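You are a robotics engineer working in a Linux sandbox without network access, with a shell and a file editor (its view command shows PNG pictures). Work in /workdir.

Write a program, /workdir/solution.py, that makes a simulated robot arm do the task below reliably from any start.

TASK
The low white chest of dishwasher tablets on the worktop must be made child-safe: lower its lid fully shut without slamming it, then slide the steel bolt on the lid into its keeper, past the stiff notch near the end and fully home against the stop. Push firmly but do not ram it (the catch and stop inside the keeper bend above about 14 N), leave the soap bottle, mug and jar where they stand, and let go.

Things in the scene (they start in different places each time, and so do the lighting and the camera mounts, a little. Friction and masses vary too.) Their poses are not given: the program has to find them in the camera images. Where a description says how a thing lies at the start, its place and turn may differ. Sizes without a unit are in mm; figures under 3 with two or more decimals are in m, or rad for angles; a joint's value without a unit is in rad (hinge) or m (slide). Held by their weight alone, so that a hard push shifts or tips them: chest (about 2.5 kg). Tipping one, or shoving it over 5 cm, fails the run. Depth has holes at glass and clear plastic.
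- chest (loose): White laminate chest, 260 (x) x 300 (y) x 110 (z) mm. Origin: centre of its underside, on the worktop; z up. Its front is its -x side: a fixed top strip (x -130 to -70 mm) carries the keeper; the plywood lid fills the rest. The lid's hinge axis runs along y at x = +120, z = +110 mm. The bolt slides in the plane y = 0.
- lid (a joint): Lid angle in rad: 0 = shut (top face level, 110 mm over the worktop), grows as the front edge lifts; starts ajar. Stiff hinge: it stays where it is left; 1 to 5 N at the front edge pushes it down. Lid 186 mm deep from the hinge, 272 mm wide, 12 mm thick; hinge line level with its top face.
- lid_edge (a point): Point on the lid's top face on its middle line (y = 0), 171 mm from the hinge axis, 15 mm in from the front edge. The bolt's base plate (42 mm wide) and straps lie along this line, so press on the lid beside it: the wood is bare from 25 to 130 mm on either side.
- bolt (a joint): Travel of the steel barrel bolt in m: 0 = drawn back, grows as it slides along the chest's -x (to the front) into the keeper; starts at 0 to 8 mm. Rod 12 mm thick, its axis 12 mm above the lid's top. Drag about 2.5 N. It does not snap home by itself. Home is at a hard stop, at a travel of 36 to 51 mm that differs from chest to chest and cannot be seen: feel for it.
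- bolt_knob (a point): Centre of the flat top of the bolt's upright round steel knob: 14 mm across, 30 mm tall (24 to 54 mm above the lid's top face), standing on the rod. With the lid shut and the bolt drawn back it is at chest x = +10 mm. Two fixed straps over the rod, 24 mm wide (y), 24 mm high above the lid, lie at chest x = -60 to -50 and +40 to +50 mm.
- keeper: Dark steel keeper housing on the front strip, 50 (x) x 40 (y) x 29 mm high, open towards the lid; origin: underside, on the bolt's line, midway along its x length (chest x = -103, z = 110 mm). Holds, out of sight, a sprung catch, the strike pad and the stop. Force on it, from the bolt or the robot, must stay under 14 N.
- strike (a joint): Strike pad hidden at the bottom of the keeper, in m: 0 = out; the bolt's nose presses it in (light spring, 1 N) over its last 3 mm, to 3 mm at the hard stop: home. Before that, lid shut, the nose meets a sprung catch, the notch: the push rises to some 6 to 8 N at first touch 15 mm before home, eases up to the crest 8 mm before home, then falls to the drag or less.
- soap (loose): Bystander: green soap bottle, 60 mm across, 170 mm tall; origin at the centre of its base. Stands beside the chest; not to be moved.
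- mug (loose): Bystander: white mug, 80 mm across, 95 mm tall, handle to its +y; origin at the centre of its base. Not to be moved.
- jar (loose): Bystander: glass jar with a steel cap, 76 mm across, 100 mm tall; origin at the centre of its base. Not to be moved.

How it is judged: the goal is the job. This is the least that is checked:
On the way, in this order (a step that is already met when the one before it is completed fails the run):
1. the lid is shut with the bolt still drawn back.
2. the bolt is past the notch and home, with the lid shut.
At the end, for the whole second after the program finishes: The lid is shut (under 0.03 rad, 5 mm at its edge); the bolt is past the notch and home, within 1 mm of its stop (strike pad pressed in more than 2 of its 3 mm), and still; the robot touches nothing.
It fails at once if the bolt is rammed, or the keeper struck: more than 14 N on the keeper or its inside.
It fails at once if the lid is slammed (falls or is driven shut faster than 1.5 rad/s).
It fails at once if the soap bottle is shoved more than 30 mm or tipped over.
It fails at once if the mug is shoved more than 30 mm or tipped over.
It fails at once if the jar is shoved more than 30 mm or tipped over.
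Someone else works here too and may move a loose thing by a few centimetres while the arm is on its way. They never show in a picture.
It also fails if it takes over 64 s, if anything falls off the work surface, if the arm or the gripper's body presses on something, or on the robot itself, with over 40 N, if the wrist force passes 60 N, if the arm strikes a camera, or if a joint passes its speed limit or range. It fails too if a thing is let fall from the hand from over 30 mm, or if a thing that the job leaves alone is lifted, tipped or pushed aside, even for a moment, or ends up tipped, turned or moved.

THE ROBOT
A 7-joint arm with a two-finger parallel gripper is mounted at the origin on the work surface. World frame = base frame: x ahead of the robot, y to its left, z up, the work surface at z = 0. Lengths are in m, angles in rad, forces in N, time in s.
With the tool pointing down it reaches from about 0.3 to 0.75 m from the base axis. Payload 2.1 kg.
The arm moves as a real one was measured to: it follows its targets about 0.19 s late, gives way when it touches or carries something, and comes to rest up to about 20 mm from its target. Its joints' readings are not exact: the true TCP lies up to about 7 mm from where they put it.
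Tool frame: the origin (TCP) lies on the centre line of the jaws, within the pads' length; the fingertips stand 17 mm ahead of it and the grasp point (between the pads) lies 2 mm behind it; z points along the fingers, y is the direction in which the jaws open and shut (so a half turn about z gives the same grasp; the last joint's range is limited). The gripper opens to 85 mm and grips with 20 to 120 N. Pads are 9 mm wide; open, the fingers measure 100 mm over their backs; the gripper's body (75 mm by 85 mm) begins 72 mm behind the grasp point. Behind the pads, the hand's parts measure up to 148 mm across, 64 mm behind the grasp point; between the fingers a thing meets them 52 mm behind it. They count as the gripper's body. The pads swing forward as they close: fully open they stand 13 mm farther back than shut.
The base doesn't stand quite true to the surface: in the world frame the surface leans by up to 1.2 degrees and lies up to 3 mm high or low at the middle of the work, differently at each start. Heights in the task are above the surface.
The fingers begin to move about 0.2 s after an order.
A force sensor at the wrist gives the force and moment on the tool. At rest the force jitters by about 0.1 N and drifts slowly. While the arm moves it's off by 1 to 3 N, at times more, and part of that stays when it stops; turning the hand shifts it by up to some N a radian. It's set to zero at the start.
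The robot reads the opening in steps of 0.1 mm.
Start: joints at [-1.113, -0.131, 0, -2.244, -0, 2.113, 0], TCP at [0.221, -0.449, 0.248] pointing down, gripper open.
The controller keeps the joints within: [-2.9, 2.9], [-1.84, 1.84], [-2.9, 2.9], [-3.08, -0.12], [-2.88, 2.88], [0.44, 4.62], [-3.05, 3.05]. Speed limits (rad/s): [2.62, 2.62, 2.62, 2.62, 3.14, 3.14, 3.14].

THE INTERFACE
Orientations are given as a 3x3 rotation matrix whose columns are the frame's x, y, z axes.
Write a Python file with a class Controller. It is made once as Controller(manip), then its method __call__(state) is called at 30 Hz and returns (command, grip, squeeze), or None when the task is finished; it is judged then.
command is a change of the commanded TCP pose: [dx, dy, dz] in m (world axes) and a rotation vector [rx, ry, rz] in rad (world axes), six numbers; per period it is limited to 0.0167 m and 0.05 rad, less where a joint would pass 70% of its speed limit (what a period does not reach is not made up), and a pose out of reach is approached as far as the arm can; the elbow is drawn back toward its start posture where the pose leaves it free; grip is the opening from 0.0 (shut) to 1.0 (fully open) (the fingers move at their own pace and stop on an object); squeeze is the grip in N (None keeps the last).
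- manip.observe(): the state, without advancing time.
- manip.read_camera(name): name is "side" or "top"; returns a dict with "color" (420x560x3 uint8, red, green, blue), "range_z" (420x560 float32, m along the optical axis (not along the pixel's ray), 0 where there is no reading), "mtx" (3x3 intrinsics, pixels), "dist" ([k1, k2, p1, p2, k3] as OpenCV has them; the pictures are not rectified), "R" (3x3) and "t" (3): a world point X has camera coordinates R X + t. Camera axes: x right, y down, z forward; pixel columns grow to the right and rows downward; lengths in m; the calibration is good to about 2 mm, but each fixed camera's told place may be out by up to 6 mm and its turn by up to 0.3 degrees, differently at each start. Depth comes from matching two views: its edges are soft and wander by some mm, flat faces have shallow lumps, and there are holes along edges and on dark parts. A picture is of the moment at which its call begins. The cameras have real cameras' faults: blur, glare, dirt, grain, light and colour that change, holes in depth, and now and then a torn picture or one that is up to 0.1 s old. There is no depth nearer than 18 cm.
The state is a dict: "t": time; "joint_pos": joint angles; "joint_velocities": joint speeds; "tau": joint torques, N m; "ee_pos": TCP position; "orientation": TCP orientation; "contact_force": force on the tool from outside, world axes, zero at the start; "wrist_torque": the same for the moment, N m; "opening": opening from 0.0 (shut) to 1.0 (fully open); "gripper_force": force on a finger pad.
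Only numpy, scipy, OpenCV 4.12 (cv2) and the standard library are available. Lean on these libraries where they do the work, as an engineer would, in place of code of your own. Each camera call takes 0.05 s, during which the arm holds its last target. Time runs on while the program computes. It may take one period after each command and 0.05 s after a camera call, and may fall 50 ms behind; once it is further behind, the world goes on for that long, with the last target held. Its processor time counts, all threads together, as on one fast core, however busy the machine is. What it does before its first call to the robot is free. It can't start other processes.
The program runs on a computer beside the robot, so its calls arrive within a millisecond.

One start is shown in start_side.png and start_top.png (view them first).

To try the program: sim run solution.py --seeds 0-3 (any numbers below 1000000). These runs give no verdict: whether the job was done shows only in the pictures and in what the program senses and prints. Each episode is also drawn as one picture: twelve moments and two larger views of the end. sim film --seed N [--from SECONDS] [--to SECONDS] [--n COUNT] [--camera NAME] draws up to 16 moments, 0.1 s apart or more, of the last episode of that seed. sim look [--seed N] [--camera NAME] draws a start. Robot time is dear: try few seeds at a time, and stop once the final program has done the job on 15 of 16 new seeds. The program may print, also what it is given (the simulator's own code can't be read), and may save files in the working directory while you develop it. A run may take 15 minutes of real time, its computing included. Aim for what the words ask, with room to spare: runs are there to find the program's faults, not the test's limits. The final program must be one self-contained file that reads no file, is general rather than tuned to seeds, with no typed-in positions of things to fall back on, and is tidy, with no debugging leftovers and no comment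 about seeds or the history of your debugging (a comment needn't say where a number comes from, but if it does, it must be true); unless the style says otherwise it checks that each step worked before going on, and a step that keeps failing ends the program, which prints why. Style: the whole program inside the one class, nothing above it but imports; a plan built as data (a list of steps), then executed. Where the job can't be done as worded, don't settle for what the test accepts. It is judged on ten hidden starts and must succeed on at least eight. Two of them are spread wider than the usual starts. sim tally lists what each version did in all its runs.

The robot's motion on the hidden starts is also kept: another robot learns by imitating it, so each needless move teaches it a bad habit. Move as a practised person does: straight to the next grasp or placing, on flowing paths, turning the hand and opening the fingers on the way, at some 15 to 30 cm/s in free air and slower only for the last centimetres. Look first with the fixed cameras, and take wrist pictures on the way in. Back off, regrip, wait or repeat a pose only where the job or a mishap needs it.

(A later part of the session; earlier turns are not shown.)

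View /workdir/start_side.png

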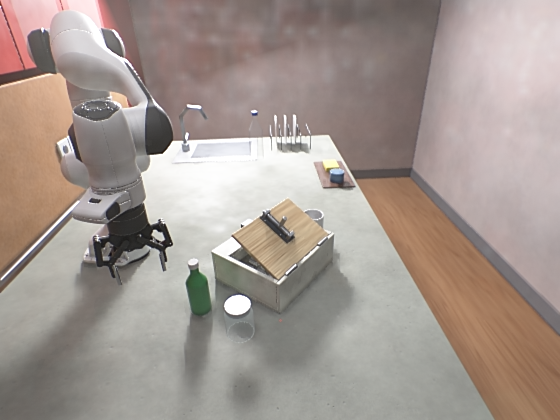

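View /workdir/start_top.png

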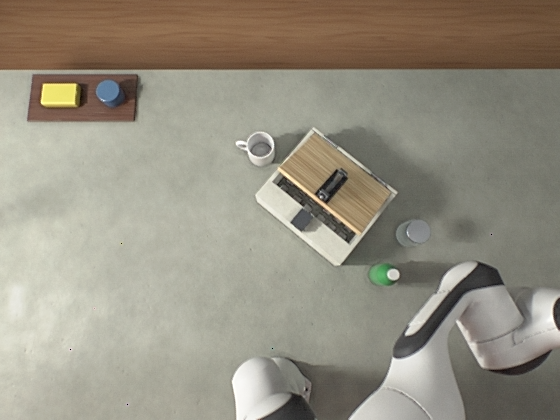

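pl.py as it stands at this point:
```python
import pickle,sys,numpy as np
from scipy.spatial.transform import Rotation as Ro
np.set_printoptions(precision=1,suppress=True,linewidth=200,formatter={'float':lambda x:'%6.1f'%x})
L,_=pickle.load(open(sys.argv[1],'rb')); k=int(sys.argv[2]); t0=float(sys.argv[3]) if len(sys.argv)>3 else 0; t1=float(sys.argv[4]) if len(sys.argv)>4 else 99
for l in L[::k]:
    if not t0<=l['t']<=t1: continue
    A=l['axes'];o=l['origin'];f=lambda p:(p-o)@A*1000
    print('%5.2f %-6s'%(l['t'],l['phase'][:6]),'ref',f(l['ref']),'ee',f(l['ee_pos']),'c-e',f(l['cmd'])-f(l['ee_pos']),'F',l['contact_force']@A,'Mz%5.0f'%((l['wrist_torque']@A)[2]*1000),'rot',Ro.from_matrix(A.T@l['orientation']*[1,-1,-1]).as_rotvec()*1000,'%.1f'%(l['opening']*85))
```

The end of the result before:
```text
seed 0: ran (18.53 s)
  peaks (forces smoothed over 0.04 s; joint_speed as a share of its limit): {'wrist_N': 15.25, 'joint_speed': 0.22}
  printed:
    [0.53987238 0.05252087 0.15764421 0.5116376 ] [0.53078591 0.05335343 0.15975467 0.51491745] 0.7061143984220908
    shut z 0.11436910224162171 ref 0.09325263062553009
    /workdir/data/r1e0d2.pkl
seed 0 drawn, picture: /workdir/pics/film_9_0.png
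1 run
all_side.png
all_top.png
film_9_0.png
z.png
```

```bash
cd /workdir; python3 pl.py data/r1e0d2.pkl 4 0 12 | cut -c1-170
```

```bash
cd /workdir; python3 pl.py data/r1e0d2.pkl 2 12 19 | cut -c1-170
```

View /workdir/pics/film_9_0.png

```text
 0.00 fly    ref [-389.5 -441.8  250.4] ee [-389.9 -442.2  250.4] c-e [   0.4    0.4    0.0] F [   0.0    0.0    0.0] Mz   -2 rot [  -9.0   -7.0 -1271.7] 85.0
 0.23 fly    ref [-383.9 -436.5  250.8] ee [-389.9 -442.2  250.4] c-e [   6.1    5.8    0.5] F [  -0.0   -0.0   -0.0] Mz    1 rot [  -9.0   -7.0 -1271.7] 85.0
 0.37 fly    ref [-371.8 -425.0  251.8] ee [-389.2 -442.0  250.4] c-e [  17.7   17.4    1.4] F [  -0.9    0.1   -0.1] Mz   -5 rot [  -9.1   -6.9 -1270.2] 76.6
 0.50 fly    ref [-353.4 -407.3  253.2] ee [-382.0 -439.1  249.8] c-e [  29.7   33.3    3.6] F [  -1.2   -0.5    0.3] Mz   -1 rot [  -9.2   -5.1 -1250.9] 56.7
 0.63 fly    ref [-328.6 -383.7  255.2] ee [-365.6 -429.3  248.2] c-e [  38.9   49.6    7.8] F [  -1.7    0.1   -0.8] Mz    2 rot [  -9.3    0.0 -1202.4] 36.8
 0.77 fly    ref [-301.6 -357.9  257.4] ee [-341.0 -410.9  248.5] c-e [  41.6   60.1   10.8] F [  -3.5   -0.7    1.1] Mz    6 rot [ -11.3    2.4 -1128.7] 16.9
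 0.90 fly    ref [-274.7 -332.2  259.5] ee [-310.3 -384.4  251.5] c-e [  37.7   62.6   11.0] F [  -2.6   -0.7   -0.5] Mz    9 rot [ -12.5   -0.9 -1038.4] 10.0
 1.03 fly    ref [-247.7 -306.5  261.5] ee [-280.4 -353.1  256.2] c-e [  33.8   59.4    9.0] F [  -1.8    1.1    0.9] Mz   11 rot [ -13.1   -3.1 -942.8] 10.0
 1.17 fly    ref [-220.8 -280.7  263.3] ee [-253.4 -321.6  260.9] c-e [  32.5   55.0    6.2] F [  -2.5    0.2   -0.7] Mz   16 rot [ -14.1   -5.6 -846.9] 10.0
 1.30 fly    ref [-193.8 -254.9  264.8] ee [-228.4 -291.9  264.4] c-e [  33.5   51.4    4.0] F [  -5.2    0.4   -0.3] Mz   20 rot [ -14.8   -8.2 -751.9] 10.0
 1.43 fly    ref [-166.8 -229.2  266.0] ee [-203.7 -264.0  266.4] c-e [  35.4   49.0    2.7] F [  -4.2   -0.9   -0.1] Mz   29 rot [ -15.0  -10.4 -657.6] 10.0
 1.57 fly    ref [-139.8 -203.4  266.6] ee [-180.4 -236.0  265.8] c-e [  39.2   46.2    3.7] F [  -5.7   -0.0    0.1] Mz   35 rot [ -14.4  -10.1 -563.9] 10.0
 1.70 fly    ref [-112.8 -177.6  266.6] ee [-158.8 -207.6  265.9] c-e [  45.7   42.4    3.7] F [  -6.0   -0.2   -0.5] Mz   39 rot [ -16.5   -9.9 -470.3] 10.0
 1.83 fly    ref [ -85.8 -151.8  265.5] ee [-135.2 -181.0  268.0] c-e [  51.1   40.1    0.4] F [  -6.6   -0.3   -0.1] Mz   45 rot [ -20.5  -13.4 -376.7] 10.0
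 1.97 fly    ref [ -58.9 -126.1  263.1] ee [-108.8 -155.3  269.6] c-e [  53.9   38.6   -4.2] F [  -6.3   -2.0   -0.2] Mz   50 rot [ -18.9  -17.2 -283.7] 10.0
 2.10 fly    ref [ -32.1 -100.6  258.1] ee [ -80.9 -129.3  268.9] c-e [  55.0   36.6   -9.3] F [  -7.8   -1.3    1.0] Mz   56 rot [  -8.9  -19.1 -191.8] 10.0
 2.23 fly    ref [  -8.4  -77.9  249.2] ee [ -53.0 -103.8  265.4] c-e [  52.7   32.2  -15.6] F [  -8.0   -1.4    0.6] Mz   73 rot [   2.6  -17.2  -99.5] 10.0
 2.37 fly    ref [   6.5  -63.7  235.9] ee [ -26.9  -80.5  258.6] c-e [  43.4   21.8  -23.2] F [  -8.5   -1.7    0.0] Mz   78 rot [   8.8   -9.5  -19.0] 10.0
 2.50 fly    ref [  10.3  -60.0  221.9] ee [  -6.2  -62.3  247.2] c-e [  28.2    6.1  -26.9] F [  -8.4   -2.0    0.4] Mz   85 rot [  16.6    2.7   26.1] 10.0
 2.63 lid    ref [   4.7  -60.0  214.5] ee [   8.2  -53.0  231.1] c-e [   8.9   -4.6  -18.1] F [  -7.8   -2.1    0.4] Mz   86 rot [  21.1    9.6   40.1] 10.0
 2.77 lid    ref [  -0.7  -60.0  206.9] ee [  13.0  -51.7  215.4] c-e [  -1.8   -7.6  -10.0] F [  -7.5   -1.5   -1.2] Mz   91 rot [  27.3   16.4   41.6] 10.0
 2.90 lid    ref [  -5.6  -60.0  198.9] ee [  13.3  -55.6  207.4] c-e [  -9.0   -4.9  -10.0] F [  -7.8   -3.1    0.4] Mz   86 rot [  29.8   18.8   34.9] 10.0
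 3.03 lid    ref [ -10.0  -60.0  190.7] ee [  10.9  -59.2  201.1] c-e [ -13.7   -1.7  -11.9] F [  -8.1   -3.2    1.2] Mz   80 rot [  27.8   16.8   27.9] 10.0
 3.17 lid    ref [ -13.9  -60.0  182.2] ee [   7.4  -60.1  192.9] c-e [ -17.1   -0.8  -12.2] F [  -8.8   -1.6    3.7] Mz   74 rot [  25.2   14.7   25.1] 10.0
 3.30 lid    ref [ -17.1  -60.0  173.4] ee [   4.3  -59.8  187.6] c-e [ -20.6   -1.1  -15.7] F [  -6.6   -2.2    3.6] Mz   70 rot [  19.3    5.3   23.9] 10.0
 3.43 lid    ref [ -19.8  -60.0  164.5] ee [   1.1  -59.5  181.1] c-e [ -23.3   -1.4  -18.1] F [  -5.2   -1.8    3.4] Mz   67 rot [  13.4   -5.8   21.7] 10.0
 3.57 lid    ref [ -21.9  -60.0  155.4] ee [  -2.4  -59.3  172.8] c-e [ -25.4   -1.8  -18.8] F [  -4.3   -2.7    2.7] Mz   73 rot [   9.5  -14.5   19.2] 10.0
 3.70 lid    ref [ -23.5  -60.0  146.2] ee [  -7.2  -59.4  163.5] c-e [ -25.1   -1.8  -18.8] F [  -4.4   -2.3    2.9] Mz   78 rot [   8.0  -16.1   16.0] 10.0
 3.83 lid    ref [ -24.5  -60.0  138.6] ee [ -13.1  -59.8  154.4] c-e [ -22.5   -1.6  -17.3] F [  -4.4   -2.5    3.0] Mz   85 rot [   7.4  -13.7   12.5] 10.0
 3.97 seat   ref [ -24.5  -60.0  135.3] ee [ -19.1  -60.1  146.2] c-e [ -17.9   -1.2  -12.4] F [  -5.4   -2.3    2.3] Mz   82 rot [   5.9  -10.3    9.4] 10.0
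 4.10 seat   ref [ -24.5  -60.0  131.9] ee [ -23.9  -60.3  140.3] c-e [ -13.5   -1.0   -9.9] F [  -5.5   -2.6    2.5] Mz   81 rot [   4.2   -5.5    7.2] 10.0
 4.23 seat   ref [ -24.5  -60.0  128.6] ee [ -26.5  -60.4  137.2] c-e [ -10.7   -0.8  -10.1] F [  -5.6   -2.6    2.6] Mz   92 rot [   2.5   -2.9    5.6] 10.0
 4.37 seat   ref [ -24.5  -60.0  125.3] ee [ -27.8  -60.4  135.3] c-e [  -8.9   -0.8  -11.5] F [  -5.9   -2.2    2.4] Mz   85 rot [   0.6   -2.6    4.4] 10.0
 4.50 seat   ref [ -24.5  -60.0  121.9] ee [ -28.6  -60.3  133.7] c-e [  -7.3   -0.7  -13.3] F [  -5.7   -2.4    2.6] Mz   88 rot [  -1.3   -3.3    3.3] 10.0
 4.63 seat   ref [ -24.5  -60.0  118.6] ee [ -29.0  -60.3  131.9] c-e [  -6.1   -0.7  -14.8] F [  -5.7   -2.3    2.9] Mz   88 rot [  -2.7   -4.0    2.6] 10.0
 4.77 seat   ref [ -24.5  -60.0  115.3] ee [ -28.9  -60.3  131.5] c-e [  -5.3   -0.6  -17.7] F [  -9.1   -1.8   10.0] Mz   74 rot [  -3.9   -4.2    1.4] 10.0
 4.90 seat   ref [ -24.5  -60.0  111.9] ee [ -28.9  -60.3  131.4] c-e [  -4.4   -0.6  -21.0] F [  -9.2   -1.6   11.5] Mz   75 rot [  -4.8   -3.9    0.7] 10.0
 5.03 hop    ref [ -24.5  -60.0  111.9] ee [ -28.9  -60.3  131.4] c-e [  -3.5   -0.6  -22.7] F [  -9.9   -1.6   13.3] Mz   79 rot [  -5.5   -3.7    0.4] 10.0
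 5.17 hop    ref [ -23.9  -60.0  121.9] ee [ -28.9  -60.3  131.3] c-e [  -2.1   -0.5  -16.7] F [ -10.6   -1.7   14.9] Mz   85 rot [  -6.0   -3.6    0.3] 10.0
 5.30 hop    ref [ -19.7  -59.8  139.7] ee [ -28.8  -60.2  131.4] c-e [   2.9   -0.3   -2.5] F [ -11.0   -1.4   12.8] Mz   75 rot [  -6.5   -3.7    0.6] 10.0
 5.43 hop    ref [  -8.4  -58.8  155.8] ee [ -28.5  -60.3  131.7] c-e [  15.0    0.8   12.0] F [ -11.8   -1.7    4.8] Mz   51 rot [  -7.0   -3.9    0.9] 10.0
 5.57 hop    ref [   9.2  -55.5  164.4] ee [ -24.5  -59.9  134.9] c-e [  30.4    3.9   19.3] F [  -9.7   -2.9   -0.5] Mz   70 rot [  -7.7   -7.0    2.2] 10.0
 5.70 hop    ref [  27.6  -48.3  166.3] ee [ -12.2  -57.9  145.8] c-e [  39.1    9.1   13.7] F [  -9.1   -3.0    0.2] Mz   68 rot [  -7.1   -9.5    2.4] 10.0
 5.83 hop    ref [  42.2  -34.8  166.4] ee [   6.7  -52.4  158.3] c-e [  37.5   17.2    3.5] F [  -8.3   -3.6    0.2] Mz   76 rot [  -4.7  -13.9    1.4] 10.0
 5.97 hop    ref [  48.9  -16.2  166.4] ee [  26.6  -42.4  164.9] c-e [  26.6   26.0   -2.4] F [  -7.3   -3.2    1.7] Mz   76 rot [  -0.7  -15.6    0.1] 10.0
 6.10 hop    ref [  42.5   -1.5  166.4] ee [  42.6  -27.5  164.6] c-e [   5.5   26.2   -1.8] F [  -7.4   -2.5    0.8] Mz   83 rot [   2.4  -12.3   -0.8] 10.0
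 6.23 hop    ref [  36.0   -0.0  166.4] ee [  50.2   -9.2  160.5] c-e [  -8.6   10.1    3.1] F [  -8.1   -2.3    0.2] Mz   78 rot [   4.8   -6.5   -0.3] 10.0
 6.37 push   ref [  36.0   -0.0  166.4] ee [  49.6    3.1  158.5] c-e [  -9.8   -2.3    6.6] F [  -8.7   -1.8    0.2] Mz   73 rot [   5.6    0.0    2.6] 10.0
 6.50 push   ref [  36.0   -0.0  166.4] ee [  49.1    5.2  158.2] c-e [ -12.0   -5.4    8.5] F [  -8.5   -2.2    0.1] Mz   78 rot [   5.7    2.2    3.3] 10.0
 6.63 push   ref [  36.0   -0.0  166.4] ee [  48.5    3.2  158.6] c-e [ -13.9   -4.1    9.7] F [  -8.5   -2.3    0.1] Mz   76 rot [   4.9    3.6    0.0] 10.0
 6.77 push   ref [  36.0   -0.0  166.4] ee [  47.6    0.7  160.1] c-e [ -15.5   -2.0    9.6] F [  -8.3   -2.5   -0.2] Mz   85 rot [   3.5    4.1   -3.8] 10.0
 6.90 push   ref [  36.0   -0.0  166.4] ee [  46.0   -0.8  162.0] c-e [ -15.9   -0.5    8.7] F [  -8.6   -2.4    0.6] Mz   68 rot [   1.8    3.6   -6.0] 10.0
 7.03 push   ref [  34.0   -0.0  166.4] ee [  43.7   -1.1  163.6] c-e [ -15.7    0.1    7.8] F [  -8.1   -2.8    0.1] Mz   73 rot [  -0.2    3.2   -6.2] 10.0
 7.17 push   ref [  32.0   -0.0  166.4] ee [  41.4   -0.9  164.8] c-e [ -15.3    0.0    7.0] F [  -8.2   -2.0    0.6] Mz   70 rot [  -1.9    3.3   -5.6] 10.0
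 7.30 push   ref [  30.0   -0.0  166.4] ee [  38.9   -0.7  165.5] c-e [ -14.9    0.0    6.5] F [  -8.2   -2.4   -0.1] Mz   70 rot [  -3.5    4.0   -5.1] 10.0
 7.43 push   ref [  28.0   -0.0  166.4] ee [  36.5   -0.7  165.9] c-e [ -14.5    0.2    6.3] F [  -8.2   -2.2    0.0] Mz   72 rot [  -4.8    5.3   -5.0] 10.0
 7.57 push   ref [  26.0    0.0  166.4] ee [  34.1   -0.9  166.1] c-e [ -14.1    0.5    6.1] F [  -8.0   -2.3   -0.1] Mz   75 rot [  -6.0    6.7   -5.2] 10.0
 7.70 push   ref [  24.0   -0.0  166.4] ee [  31.6   -1.1  166.3] c-e [ -13.6    0.9    6.0] F [  -8.2   -2.2   -0.1] Mz   69 rot [  -7.1    8.3   -5.4] 10.0
 7.83 push   ref [  22.0    0.0  166.4] ee [  29.2   -1.2  166.5] c-e [ -13.1    1.2    5.8] F [  -8.1   -2.2    0.2] Mz   74 rot [  -8.2    9.8   -5.5] 10.0
 7.97 push   ref [  20.0   -0.0  166.4] ee [  26.6   -1.3  166.6] c-e [ -12.6    1.6    5.6] F [  -8.2   -2.4    0.1] Mz   76 rot [  -9.1   11.3   -5.7] 10.0
 8.10 push   ref [  18.0    0.0  166.4] ee [  24.0   -1.3  166.8] c-e [ -12.0    1.9    5.3] F [  -8.0   -2.2    0.3] Mz   67 rot [ -10.0   12.8   -5.7] 10.0
 8.23 push   ref [  16.0   -0.0  166.4] ee [  21.3   -1.3  167.0] c-e [ -11.3    2.2    5.0] F [  -8.2   -2.3    0.4] Mz   72 rot [ -10.9   14.5   -5.9] 10.0
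 8.37 push   ref [  14.0   -0.0  166.4] ee [  18.6   -1.4  167.1] c-e [ -10.6    2.5    4.8] F [  -6.8   -2.9   -0.5] Mz   89 rot [ -11.7   16.1   -6.0] 10.0
 8.50 push   ref [  12.0    0.0  166.4] ee [  17.6   -1.9  167.6] c-e [ -11.6    3.4    4.0] F [  -5.8   -2.8   -0.7] Mz   94 rot [ -12.4   15.5   -6.9] 10.0
 8.63 push   ref [  10.0   -0.0  166.4] ee [  17.0   -2.2  167.9] c-e [ -12.9    4.1    3.5] F [  -5.6   -3.2   -1.1] Mz   93 rot [ -12.9   13.2   -7.6] 10.0
 8.77 push   ref [   8.0    0.0  166.4] ee [  15.7   -2.2  167.9] c-e [ -13.7    4.5    3.2] F [  -5.2   -3.2   -0.7] Mz   97 rot [ -12.7   10.6   -8.6] 10.0
 8.90 push   ref [   6.0   -0.0  166.4] ee [  13.9   -2.2  167.8] c-e [ -13.9    4.9    2.9] F [  -5.7   -3.4   -0.6] Mz  103 rot [ -12.1    8.6  -10.2] 10.0
 9.03 push   ref [   4.0    0.0  166.4] ee [  11.9   -2.1  167.8] c-e [ -13.9    5.3    2.6] F [  -5.7   -3.7    0.2] Mz   99 rot [ -11.4    7.0  -10.7] 10.0
 9.17 push   ref [   2.0    0.0  166.4] ee [   9.9   -2.1  167.8] c-e [ -13.8    5.7    2.4] F [  -5.6   -3.6   -0.3] Mz   96 rot [ -10.3    5.7   -9.9] 10.0
 9.30 push   ref [   0.0   -0.0  166.4] ee [   7.9   -2.0  167.8] c-e [ -13.8    6.0    2.1] F [  -5.7   -3.9   -0.2] Mz   97 rot [  -9.3    4.5   -8.7] 10.0
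 9.43 push   ref [  -2.0    0.0  166.4] ee [   5.9   -2.0  167.8] c-e [ -13.8    6.4    1.8] F [  -5.5   -3.8    0.2] Mz  102 rot [  -8.4    3.6   -7.5] 10.0
 9.57 push   ref [  -4.0   -0.0  166.4] ee [   3.9   -1.9  167.8] c-e [ -13.8    6.7    1.5] F [  -5.5   -4.2    0.2] Mz  102 rot [  -7.6    2.7   -6.4] 10.0
 9.70 push   ref [  -6.0   -0.0  166.4] ee [   1.9   -1.9  167.8] c-e [ -13.9    7.0    1.3] F [  -5.6   -4.2    0.3] Mz   99 rot [  -6.9    2.0   -5.5] 10.0
 9.83 push   ref [  -8.0   -0.0  166.4] ee [  -0.1   -1.8  167.8] c-e [ -13.9    7.4    1.0] F [  -5.6   -4.3    0.5] Mz  104 rot [  -6.4    1.4   -4.6] 10.0
 9.97 push   ref [ -10.0   -0.0  166.4] ee [  -2.1   -1.8  167.7] c-e [ -13.9    7.7    0.8] F [  -6.1   -4.4    0.2] Mz  109 rot [  -5.9    0.9   -3.9] 10.0
10.10 push   ref [ -12.0    0.0  166.4] ee [  -4.0   -1.7  167.7] c-e [ -13.9    8.0    0.5] F [  -5.5   -4.6    0.6] Mz  103 rot [  -5.5    0.5   -3.3] 10.0
10.23 push   ref [ -14.0   -0.0  166.4] ee [  -6.0   -1.7  167.7] c-e [ -13.9    8.3    0.3] F [  -5.9   -4.4    0.7] Mz  104 rot [  -5.1    0.2   -2.8] 10.0
10.37 push   ref [ -16.0    0.0  166.4] ee [  -8.0   -1.7  167.7] c-e [ -14.0    8.6    0.0] F [  -5.7   -5.0    0.7] Mz  108 rot [  -4.8   -0.1   -2.4] 10.0
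10.50 push   ref [ -18.0    0.0  166.4] ee [  -8.8   -1.7  167.7] c-e [ -15.2    8.9   -0.3] F [  -4.2   -4.9    0.6] Mz  112 rot [  -4.7   -3.7   -1.9] 10.0
10.63 push   ref [ -20.0    0.0  166.4] ee [  -9.1   -1.6  167.7] c-e [ -16.9    9.2   -0.6] F [  -3.5   -5.2    0.4] Mz  113 rot [  -4.5   -7.6   -1.4] 10.0
10.77 push   ref [ -22.0    0.0  166.4] ee [  -9.7   -1.6  167.7] c-e [ -18.3    9.5   -0.8] F [  -3.7   -5.1    0.7] Mz  110 rot [  -4.3   -9.7   -1.0] 10.0
10.90 push   ref [ -24.0   -0.0  166.4] ee [ -11.3   -1.6  167.7] c-e [ -18.7    9.8   -1.1] F [  -3.5   -5.3    0.7] Mz  115 rot [  -4.1   -9.2   -0.9] 10.0
11.03 push   ref [ -26.0    0.0  166.4] ee [ -13.5   -1.5  167.7] c-e [ -18.5   10.0   -1.3] F [  -4.3   -5.6    1.2] Mz  105 rot [  -3.9   -8.0   -0.9] 10.0
11.17 push   ref [ -28.0   -0.0  166.4] ee [ -16.3   -1.5  167.6] c-e [ -17.7   10.3   -1.5] F [  -5.9   -5.1    1.5] Mz  108 rot [  -3.9   -6.4   -1.0] 10.0
11.30 push   ref [ -30.0    0.0  166.4] ee [ -19.5   -1.4  167.5] c-e [ -16.4   10.5   -1.6] F [  -6.7   -5.7    2.4] Mz  106 rot [  -3.8   -4.6   -1.2] 10.0
11.43 push   ref [ -32.0    0.0  166.4] ee [ -22.0   -1.4  167.6] c-e [ -16.0   10.8   -1.9] F [  -4.5   -5.7    0.6] Mz  117 rot [  -3.7   -3.5   -0.9] 10.0
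11.57 push   ref [ -34.0   -0.0  166.4] ee [ -23.1   -1.4  167.6] c-e [ -16.8   11.0   -2.2] F [  -3.5   -5.6    0.5] Mz  124 rot [  -3.4   -3.5   -0.6] 10.0
11.70 push   ref [ -36.0   -0.0  166.4] ee [ -23.2   -1.3  167.6] c-e [ -18.7   11.3   -2.4] F [  -3.0   -6.0    0.6] Mz  121 rot [  -3.2   -6.2   -0.3] 10.0
11.83 push   ref [ -38.0    0.0  166.4] ee [ -24.0   -0.9  167.5] c-e [ -20.0   11.1   -2.6] F [  -3.2   -5.6    1.0] Mz  111 rot [  -2.4   -7.2   -0.2] 10.0
11.97 push   ref [ -40.0   -0.0  166.4] ee [ -25.8    0.1  167.5] c-e [ -20.2   10.1   -2.8] F [  -2.9   -5.2    0.9] Mz  109 rot [  -1.4   -6.3    0.1] 10.0
```

```text
12.03 push   ref [ -41.0   -0.0  166.4] ee [ -26.8    0.6  167.5] c-e [ -20.2    9.6   -2.9] F [  -3.1   -5.5    0.9] Mz  107 rot [  -1.0   -5.9    0.3] 10.0
12.10 push   ref [ -42.0   -0.0  166.4] ee [ -27.7    1.1  167.5] c-e [ -20.2    9.0   -3.0] F [  -3.0   -5.0    0.9] Mz  111 rot [  -0.5   -5.6    0.4] 10.0
12.17 push   ref [ -43.0    0.0  166.4] ee [ -28.7    1.5  167.5] c-e [ -20.3    8.5   -3.1] F [  -3.0   -4.8    0.9] Mz  106 rot [  -0.1   -5.4    0.5] 10.0
12.23 push   ref [ -44.0    0.0  166.4] ee [ -29.5    1.8  167.5] c-e [ -20.4    7.9   -3.2] F [  -2.8   -4.5    1.2] Mz  105 rot [   0.3   -5.4    0.5] 10.0
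12.30 push   ref [ -45.0   -0.0  166.4] ee [ -30.4    2.1  167.5] c-e [ -20.6    7.5   -3.3] F [  -2.9   -4.2    1.1] Mz  100 rot [   0.6   -5.4    0.5] 10.0
12.37 push   ref [ -46.0    0.0  166.4] ee [ -31.2    2.4  167.5] c-e [ -20.8    7.0   -3.4] F [  -2.6   -4.0    1.1] Mz  101 rot [   1.0   -5.5    0.5] 10.0
12.43 push   ref [ -47.0   -0.0  166.4] ee [ -32.0    2.6  167.5] c-e [ -20.9    6.5   -3.5] F [  -2.9   -3.8    1.4] Mz  100 rot [   1.3   -5.6    0.5] 10.0
12.50 push   ref [ -48.0   -0.0  166.4] ee [ -32.8    2.8  167.4] c-e [ -21.1    6.0   -3.6] F [  -2.5   -3.6    1.3] Mz  100 rot [   1.6   -5.6    0.6] 10.0
12.57 push   ref [ -49.0    0.0  166.4] ee [ -33.7    2.9  167.4] c-e [ -21.3    5.6   -3.7] F [  -2.6   -3.4    1.1] Mz  104 rot [   1.9   -5.5    0.6] 10.0
12.63 push   ref [ -50.0    0.0  166.4] ee [ -34.5    3.0  167.4] c-e [ -21.4    5.2   -3.8] F [  -2.6   -3.3    1.7] Mz   96 rot [   2.1   -5.4    0.6] 10.0
12.70 push   ref [ -51.0    0.0  166.4] ee [ -35.4    3.2  167.4] c-e [ -21.6    4.7   -3.9] F [  -2.6   -3.7    1.2] Mz   99 rot [   2.4   -5.4    0.7] 10.0
12.77 push   ref [ -52.0   -0.0  166.4] ee [ -36.3    3.2  167.3] c-e [ -21.6    4.4   -3.9] F [  -2.8   -3.4    1.5] Mz   97 rot [   2.5   -5.1    0.7] 10.0
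12.83 push   ref [ -53.0    0.0  166.4] ee [ -37.2    3.1  167.3] c-e [ -21.7    4.1   -4.0] F [  -2.7   -3.1    1.6] Mz   90 rot [   2.7   -4.9    0.6] 10.0
12.90 push   ref [ -54.0    0.0  166.4] ee [ -38.2    3.1  167.2] c-e [ -21.8    3.8   -4.0] F [  -2.4   -3.0    1.4] Mz   85 rot [   2.8   -4.7    0.6] 10.0
12.97 push   ref [ -55.0   -0.0  166.4] ee [ -39.2    3.0  167.1] c-e [ -21.8    3.7   -4.0] F [  -2.2   -3.2    1.6] Mz   89 rot [   2.8   -4.3    0.5] 10.0
13.03 push   ref [ -56.0    0.0  166.4] ee [ -40.2    2.8  167.0] c-e [ -21.8    3.5   -3.9] F [  -2.3   -3.2    1.4] Mz   90 rot [   2.8   -3.9    0.4] 10.0
13.10 push   ref [ -57.0   -0.0  166.4] ee [ -41.3    2.6  166.9] c-e [ -21.7    3.5   -3.8] F [  -2.3   -3.0    1.0] Mz   84 rot [   2.8   -3.5    0.2] 10.0
13.17 push   ref [ -58.0   -0.0  166.4] ee [ -42.3    2.3  166.7] c-e [ -21.7    3.6   -3.7] F [  -2.4   -2.2    1.9] Mz   63 rot [   2.9   -3.3   -0.1] 10.0
13.23 push   ref [ -59.0   -0.0  166.4] ee [ -43.1    2.3  166.7] c-e [ -21.9    3.3   -3.8] F [  -2.2   -2.6    0.9] Mz   71 rot [   3.2   -3.5   -0.3] 10.0
13.30 push   ref [ -60.0    0.0  166.4] ee [ -44.0    2.4  166.7] c-e [ -21.9    3.0   -3.8] F [  -2.3   -2.9    1.1] Mz   72 rot [   3.2   -3.1   -0.3] 10.0
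13.37 push   ref [ -61.0    0.0  166.4] ee [ -45.0    2.4  166.7] c-e [ -21.9    2.8   -3.8] F [  -2.4   -2.4    1.1] Mz   71 rot [   3.2   -2.8   -0.3] 10.0
13.43 push   ref [ -62.0    0.0  166.4] ee [ -46.0    2.4  166.7] c-e [ -21.9    2.5   -3.9] F [  -2.8   -2.2    1.6] Mz   73 rot [   3.2   -2.4   -0.3] 10.0
13.50 push   ref [ -63.0   -0.0  166.4] ee [ -47.1    2.4  166.7] c-e [ -21.9    2.3   -3.9] F [  -2.6   -2.2    1.2] Mz   74 rot [   3.2   -2.1   -0.3] 10.0
13.57 push   ref [ -64.0   -0.0  166.4] ee [ -48.1    2.3  166.7] c-e [ -21.9    2.1   -3.9] F [  -2.7   -2.0    1.2] Mz   65 rot [   3.1   -1.9   -0.3] 10.0
13.63 push   ref [ -65.0    0.0  166.4] ee [ -49.1    2.3  166.7] c-e [ -21.8    1.9   -3.9] F [  -2.6   -2.1    1.2] Mz   69 rot [   3.1   -1.6   -0.2] 10.0
13.70 push   ref [ -66.0    0.0  166.4] ee [ -50.2    2.2  166.7] c-e [ -21.8    1.8   -3.9] F [  -2.4   -2.2    1.3] Mz   60 rot [   3.1   -1.4   -0.3] 10.0
13.77 push   ref [ -67.0    0.0  166.4] ee [ -51.2    2.2  166.7] c-e [ -21.8    1.6   -4.0] F [  -2.5   -2.0    1.7] Mz   69 rot [   3.1   -1.2   -0.2] 10.0
13.83 push   ref [ -68.0   -0.0  166.4] ee [ -52.2    2.1  166.6] c-e [ -21.8    1.4   -4.0] F [  -2.7   -2.1    1.3] Mz   63 rot [   3.0   -1.0   -0.2] 10.0
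13.90 push   ref [ -69.0   -0.0  166.4] ee [ -53.2    2.0  166.7] c-e [ -21.7    1.3   -4.0] F [  -2.7   -2.0    1.5] Mz   67 rot [   3.0   -0.9   -0.2] 10.0
13.97 push   ref [ -70.0    0.0  166.4] ee [ -54.2    1.9  166.6] c-e [ -21.7    1.2   -4.0] F [  -2.8   -1.8    1.8] Mz   66 rot [   3.0   -0.7   -0.2] 10.0
14.03 push   ref [ -71.0    0.0  166.4] ee [ -55.2    1.8  166.6] c-e [ -21.7    1.1   -4.1] F [  -2.6   -1.6    1.5] Mz   64 rot [   3.0   -0.6   -0.2] 10.0
14.10 push   ref [ -72.0    0.0  166.4] ee [ -56.3    1.7  166.6] c-e [ -21.7    1.1   -4.1] F [  -2.6   -1.5    1.9] Mz   64 rot [   2.9   -0.5   -0.3] 10.0
14.17 push   ref [ -73.0   -0.0  166.4] ee [ -57.3    1.6  166.6] c-e [ -21.7    1.0   -4.1] F [  -2.5   -1.4    1.6] Mz   59 rot [   2.9   -0.4   -0.3] 10.0
14.23 push   ref [ -74.0    0.0  166.4] ee [ -58.3    1.5  166.6] c-e [ -21.6    0.9   -4.1] F [  -2.6   -1.7    1.4] Mz   64 rot [   2.9   -0.3   -0.3] 10.0
14.30 push   ref [ -75.0    0.0  166.4] ee [ -59.3    1.4  166.6] c-e [ -21.6    0.9   -4.1] F [  -2.3   -1.6    1.5] Mz   71 rot [   2.9   -0.3   -0.4] 10.0
14.37 push   ref [ -76.0   -0.0  166.4] ee [ -60.3    1.3  166.6] c-e [ -21.6    0.9   -4.1] F [  -2.6   -1.7    1.4] Mz   66 rot [   2.9   -0.2   -0.4] 10.0
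14.43 push   ref [ -77.0   -0.0  166.4] ee [ -61.4    1.2  166.6] c-e [ -21.6    0.9   -4.2] F [  -2.5   -1.9    0.9] Mz   62 rot [   2.9   -0.2   -0.5] 10.0
14.50 push   ref [ -78.0    0.0  166.4] ee [ -62.4    1.1  166.6] c-e [ -21.6    0.9   -4.2] F [  -2.3   -1.6    1.5] Mz   60 rot [   2.8   -0.1   -0.5] 10.0
14.57 push   ref [ -79.0    0.0  166.4] ee [ -63.4    1.0  166.6] c-e [ -21.6    0.8   -4.2] F [  -2.4   -2.0    1.6] Mz   67 rot [   2.8   -0.0   -0.6] 10.0
14.63 push   ref [ -80.0    0.0  166.4] ee [ -64.4    0.9  166.6] c-e [ -21.6    0.9   -4.2] F [  -2.5   -2.1    1.2] Mz   64 rot [   2.8   -0.0   -0.6] 10.0
14.70 push   ref [ -81.0   -0.0  166.4] ee [ -65.4    0.8  166.6] c-e [ -21.5    0.9   -4.2] F [  -2.3   -1.9    1.3] Mz   58 rot [   2.8   -0.0   -0.7] 10.0
14.77 push   ref [ -82.0    0.0  166.4] ee [ -66.4    0.7  166.6] c-e [ -21.5    0.9   -4.2] F [  -2.3   -1.8    1.5] Mz   64 rot [   2.8    0.0   -0.7] 10.0
14.83 push   ref [ -83.0    0.0  166.4] ee [ -67.4    0.6  166.6] c-e [ -21.5    0.9   -4.2] F [  -2.7   -1.9    1.2] Mz   60 rot [   2.8    0.0   -0.8] 10.0
14.90 push   ref [ -84.0    0.0  166.4] ee [ -68.5    0.6  166.5] c-e [ -21.5    0.9   -4.2] F [  -2.7   -2.1    1.2] Mz   62 rot [   2.8    0.1   -0.9] 10.0
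14.97 push   ref [ -85.0    0.0  166.4] ee [ -69.5    0.5  166.5] c-e [ -21.5    0.9   -4.2] F [  -2.6   -2.0    1.5] Mz   59 rot [   2.8    0.1   -0.9] 10.0
15.03 push   ref [ -86.0    0.0  166.4] ee [ -70.5    0.4  166.5] c-e [ -21.5    1.0   -4.3] F [  -2.5   -2.1    1.3] Mz   66 rot [   2.7    0.1   -1.0] 10.0
15.10 push   ref [ -87.0   -0.0  166.4] ee [ -71.5    0.4  166.5] c-e [ -21.5    1.0   -4.3] F [  -2.4   -1.7    1.6] Mz   67 rot [   2.7    0.1   -1.0] 10.0
15.17 push   ref [ -88.0    0.0  166.4] ee [ -72.5    0.3  166.5] c-e [ -21.4    1.0   -4.3] F [  -2.7   -1.8    1.3] Mz   71 rot [   2.7    0.1   -1.1] 10.0
15.23 push   ref [ -89.0    0.0  166.4] ee [ -73.5    0.3  166.5] c-e [ -21.4    1.0   -4.3] F [  -2.3   -2.3    1.2] Mz   64 rot [   2.7    0.1   -1.1] 10.0
15.30 push   ref [ -90.0    0.0  166.4] ee [ -74.6    0.2  166.5] c-e [ -21.4    1.0   -4.3] F [  -2.5   -2.2    1.2] Mz   62 rot [   2.7    0.1   -1.2] 10.0
15.37 hold   ref [ -90.5    0.0  166.4] ee [ -75.6    0.2  166.5] c-e [ -20.9    1.1   -4.3] F [  -2.4   -2.3    1.1] Mz   66 rot [   2.7    0.1   -1.1] 10.0
15.43 hold   ref [ -90.5    0.0  166.4] ee [ -76.6    0.2  166.5] c-e [ -19.9    1.1   -4.3] F [  -2.4   -2.3    1.2] Mz   68 rot [   2.7    0.1   -1.2] 10.0
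15.50 hold   ref [ -90.5    0.0  166.4] ee [ -77.6    0.1  166.5] c-e [ -18.9    1.1   -4.3] F [  -2.5   -2.5    1.3] Mz   69 rot [   2.7    0.2   -1.3] 10.0
15.57 hold   ref [ -90.5    0.0  166.4] ee [ -78.4    0.1  166.5] c-e [ -18.0    1.1   -4.3] F [  -2.6   -2.5    1.1] Mz   67 rot [   2.7    0.3   -1.3] 10.0
15.63 hold   ref [ -90.5    0.0  166.4] ee [ -79.1    0.1  166.5] c-e [ -17.4    1.1   -4.3] F [  -2.5   -2.5    1.0] Mz   63 rot [   2.7    0.5   -1.4] 10.0
15.70 hold   ref [ -90.5    0.0  166.4] ee [ -79.4    0.1  166.5] c-e [ -17.0    1.1   -4.3] F [  -2.6   -2.4    1.1] Mz   65 rot [   2.7    0.4   -1.4] 10.0
15.77 hold   ref [ -90.5    0.0  166.4] ee [ -79.6    0.1  166.5] c-e [ -16.9    1.1   -4.3] F [  -2.4   -2.5    1.3] Mz   68 rot [   2.7    0.3   -1.4] 10.0
15.83 hold   ref [ -90.5    0.0  166.4] ee [ -79.6    0.1  166.5] c-e [ -16.9    1.1   -4.3] F [  -2.4   -2.3    1.2] Mz   70 rot [   2.7    0.1   -1.4] 10.0
15.90 leave  ref [ -88.8    0.0  166.4] ee [ -79.6    0.1  166.5] c-e [ -15.2    1.2   -4.2] F [  -2.4   -2.4    1.1] Mz   64 rot [   2.7    0.1   -1.4] 10.0
15.97 leave  ref [ -85.0    0.0  166.9] ee [ -79.6    0.1  166.5] c-e [ -11.3    1.2   -3.8] F [  -2.5   -2.3    1.1] Mz   66 rot [   2.7    0.1   -1.4] 10.0
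16.03 leave  ref [ -79.2    0.0  168.9] ee [ -79.6    0.1  166.5] c-e [  -5.6    1.2   -1.8] F [  -2.8   -2.4    1.2] Mz   69 rot [   2.6   -0.0   -1.3] 10.0
16.10 leave  ref [ -72.8    0.1  174.1] ee [ -79.5    0.1  166.5] c-e [   0.8    1.2    3.4] F [  -3.0   -2.3    1.2] Mz   66 rot [   2.6   -0.1   -1.4] 10.0
16.17 leave  ref [ -67.6    0.1  182.6] ee [ -79.4    0.1  166.6] c-e [   5.8    1.2   11.8] F [  -4.6   -2.5   -0.0] Mz   74 rot [   2.6   -0.5   -1.3] 10.0
16.23 leave  ref [ -64.5    0.1  192.1] ee [ -79.0    0.1  167.0] c-e [   8.6    1.3   21.0] F [  -7.5   -2.7   -1.5] Mz   77 rot [   2.5   -1.3   -1.3] 10.0
16.30 leave  ref [ -62.5    0.1  201.9] ee [ -77.9    0.1  168.3] c-e [   9.4    1.3   29.4] F [  -8.7   -2.8   -1.0] Mz   70 rot [   2.5   -2.5   -1.1] 10.0
16.37 leave  ref [ -61.2    0.1  211.8] ee [ -75.9    0.2  171.9] c-e [   8.7    1.2   35.7] F [  -9.0   -3.2   -0.9] Mz   75 rot [   2.8   -1.4   -0.7] 10.0
16.43 leave  ref [ -60.4    0.1  221.8] ee [ -72.9    0.2  178.0] c-e [   6.5    1.2   39.7] F [  -9.5   -3.4   -0.6] Mz   79 rot [   3.3    0.8   -0.2] 10.0
16.50 leave  ref [ -60.0    0.1  231.8] ee [ -69.5    0.2  185.8] c-e [   3.6    1.1   41.8] F [  -8.2   -2.3   -0.3] Mz   75 rot [   3.8    2.8    0.3] 10.0
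16.57 leave  ref [ -59.7    0.1  241.5] ee [ -66.3    0.3  195.0] c-e [   0.7    1.1   42.3] F [  -8.4   -2.3   -0.2] Mz   76 rot [   4.3    4.1    0.7] 10.0
16.63 leave  ref [ -59.6    0.1  249.0] ee [ -63.9    0.4  205.0] c-e [  -1.7    1.0   39.9] F [  -7.8   -2.3   -0.3] Mz   71 rot [   4.7    4.7    1.2] 10.0
16.70 leave  ref [ -59.6    0.1  254.2] ee [ -62.3    0.5  215.3] c-e [  -3.3    0.8   34.7] F [  -8.6   -1.8   -0.2] Mz   78 rot [   5.0    4.6    1.8] 10.0
16.77 leave  ref [ -59.6    0.1  256.5] ee [ -61.3    0.7  225.6] c-e [  -4.2    0.6   26.8] F [  -8.6   -2.3    0.5] Mz   73 rot [   5.2    3.5    2.3] 10.0
16.83 leave  ref [ -59.6    0.1  256.5] ee [ -60.8    0.9  234.7] c-e [  -4.7    0.4   17.6] F [  -7.9   -2.2    0.7] Mz   77 rot [   5.2    1.3    2.8] 10.0
16.90 leave  ref [ -59.6    0.1  256.5] ee [ -60.7    1.1  242.0] c-e [  -4.9    0.3   10.3] F [  -7.5   -2.4    0.9] Mz   73 rot [   5.0   -1.6    3.1] 10.0
16.97 leave  ref [ -59.6    0.1  256.5] ee [ -60.7    1.2  246.6] c-e [  -4.8    0.2    5.7] F [  -8.7   -2.8    0.8] Mz   81 rot [   4.8   -4.6    3.3] 10.0
17.03 leave  ref [ -59.6    0.1  256.5] ee [ -61.0    1.3  248.7] c-e [  -4.6    0.1    3.6] F [  -8.8   -2.6    0.9] Mz   76 rot [   4.6   -6.4    3.4] 10.0
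17.10 leave  ref [ -59.6    0.1  256.5] ee [ -61.2    1.3  249.1] c-e [  -4.4    0.1    3.2] F [  -8.2   -2.3    0.4] Mz   75 rot [   4.6   -6.5    3.4] 10.0
```

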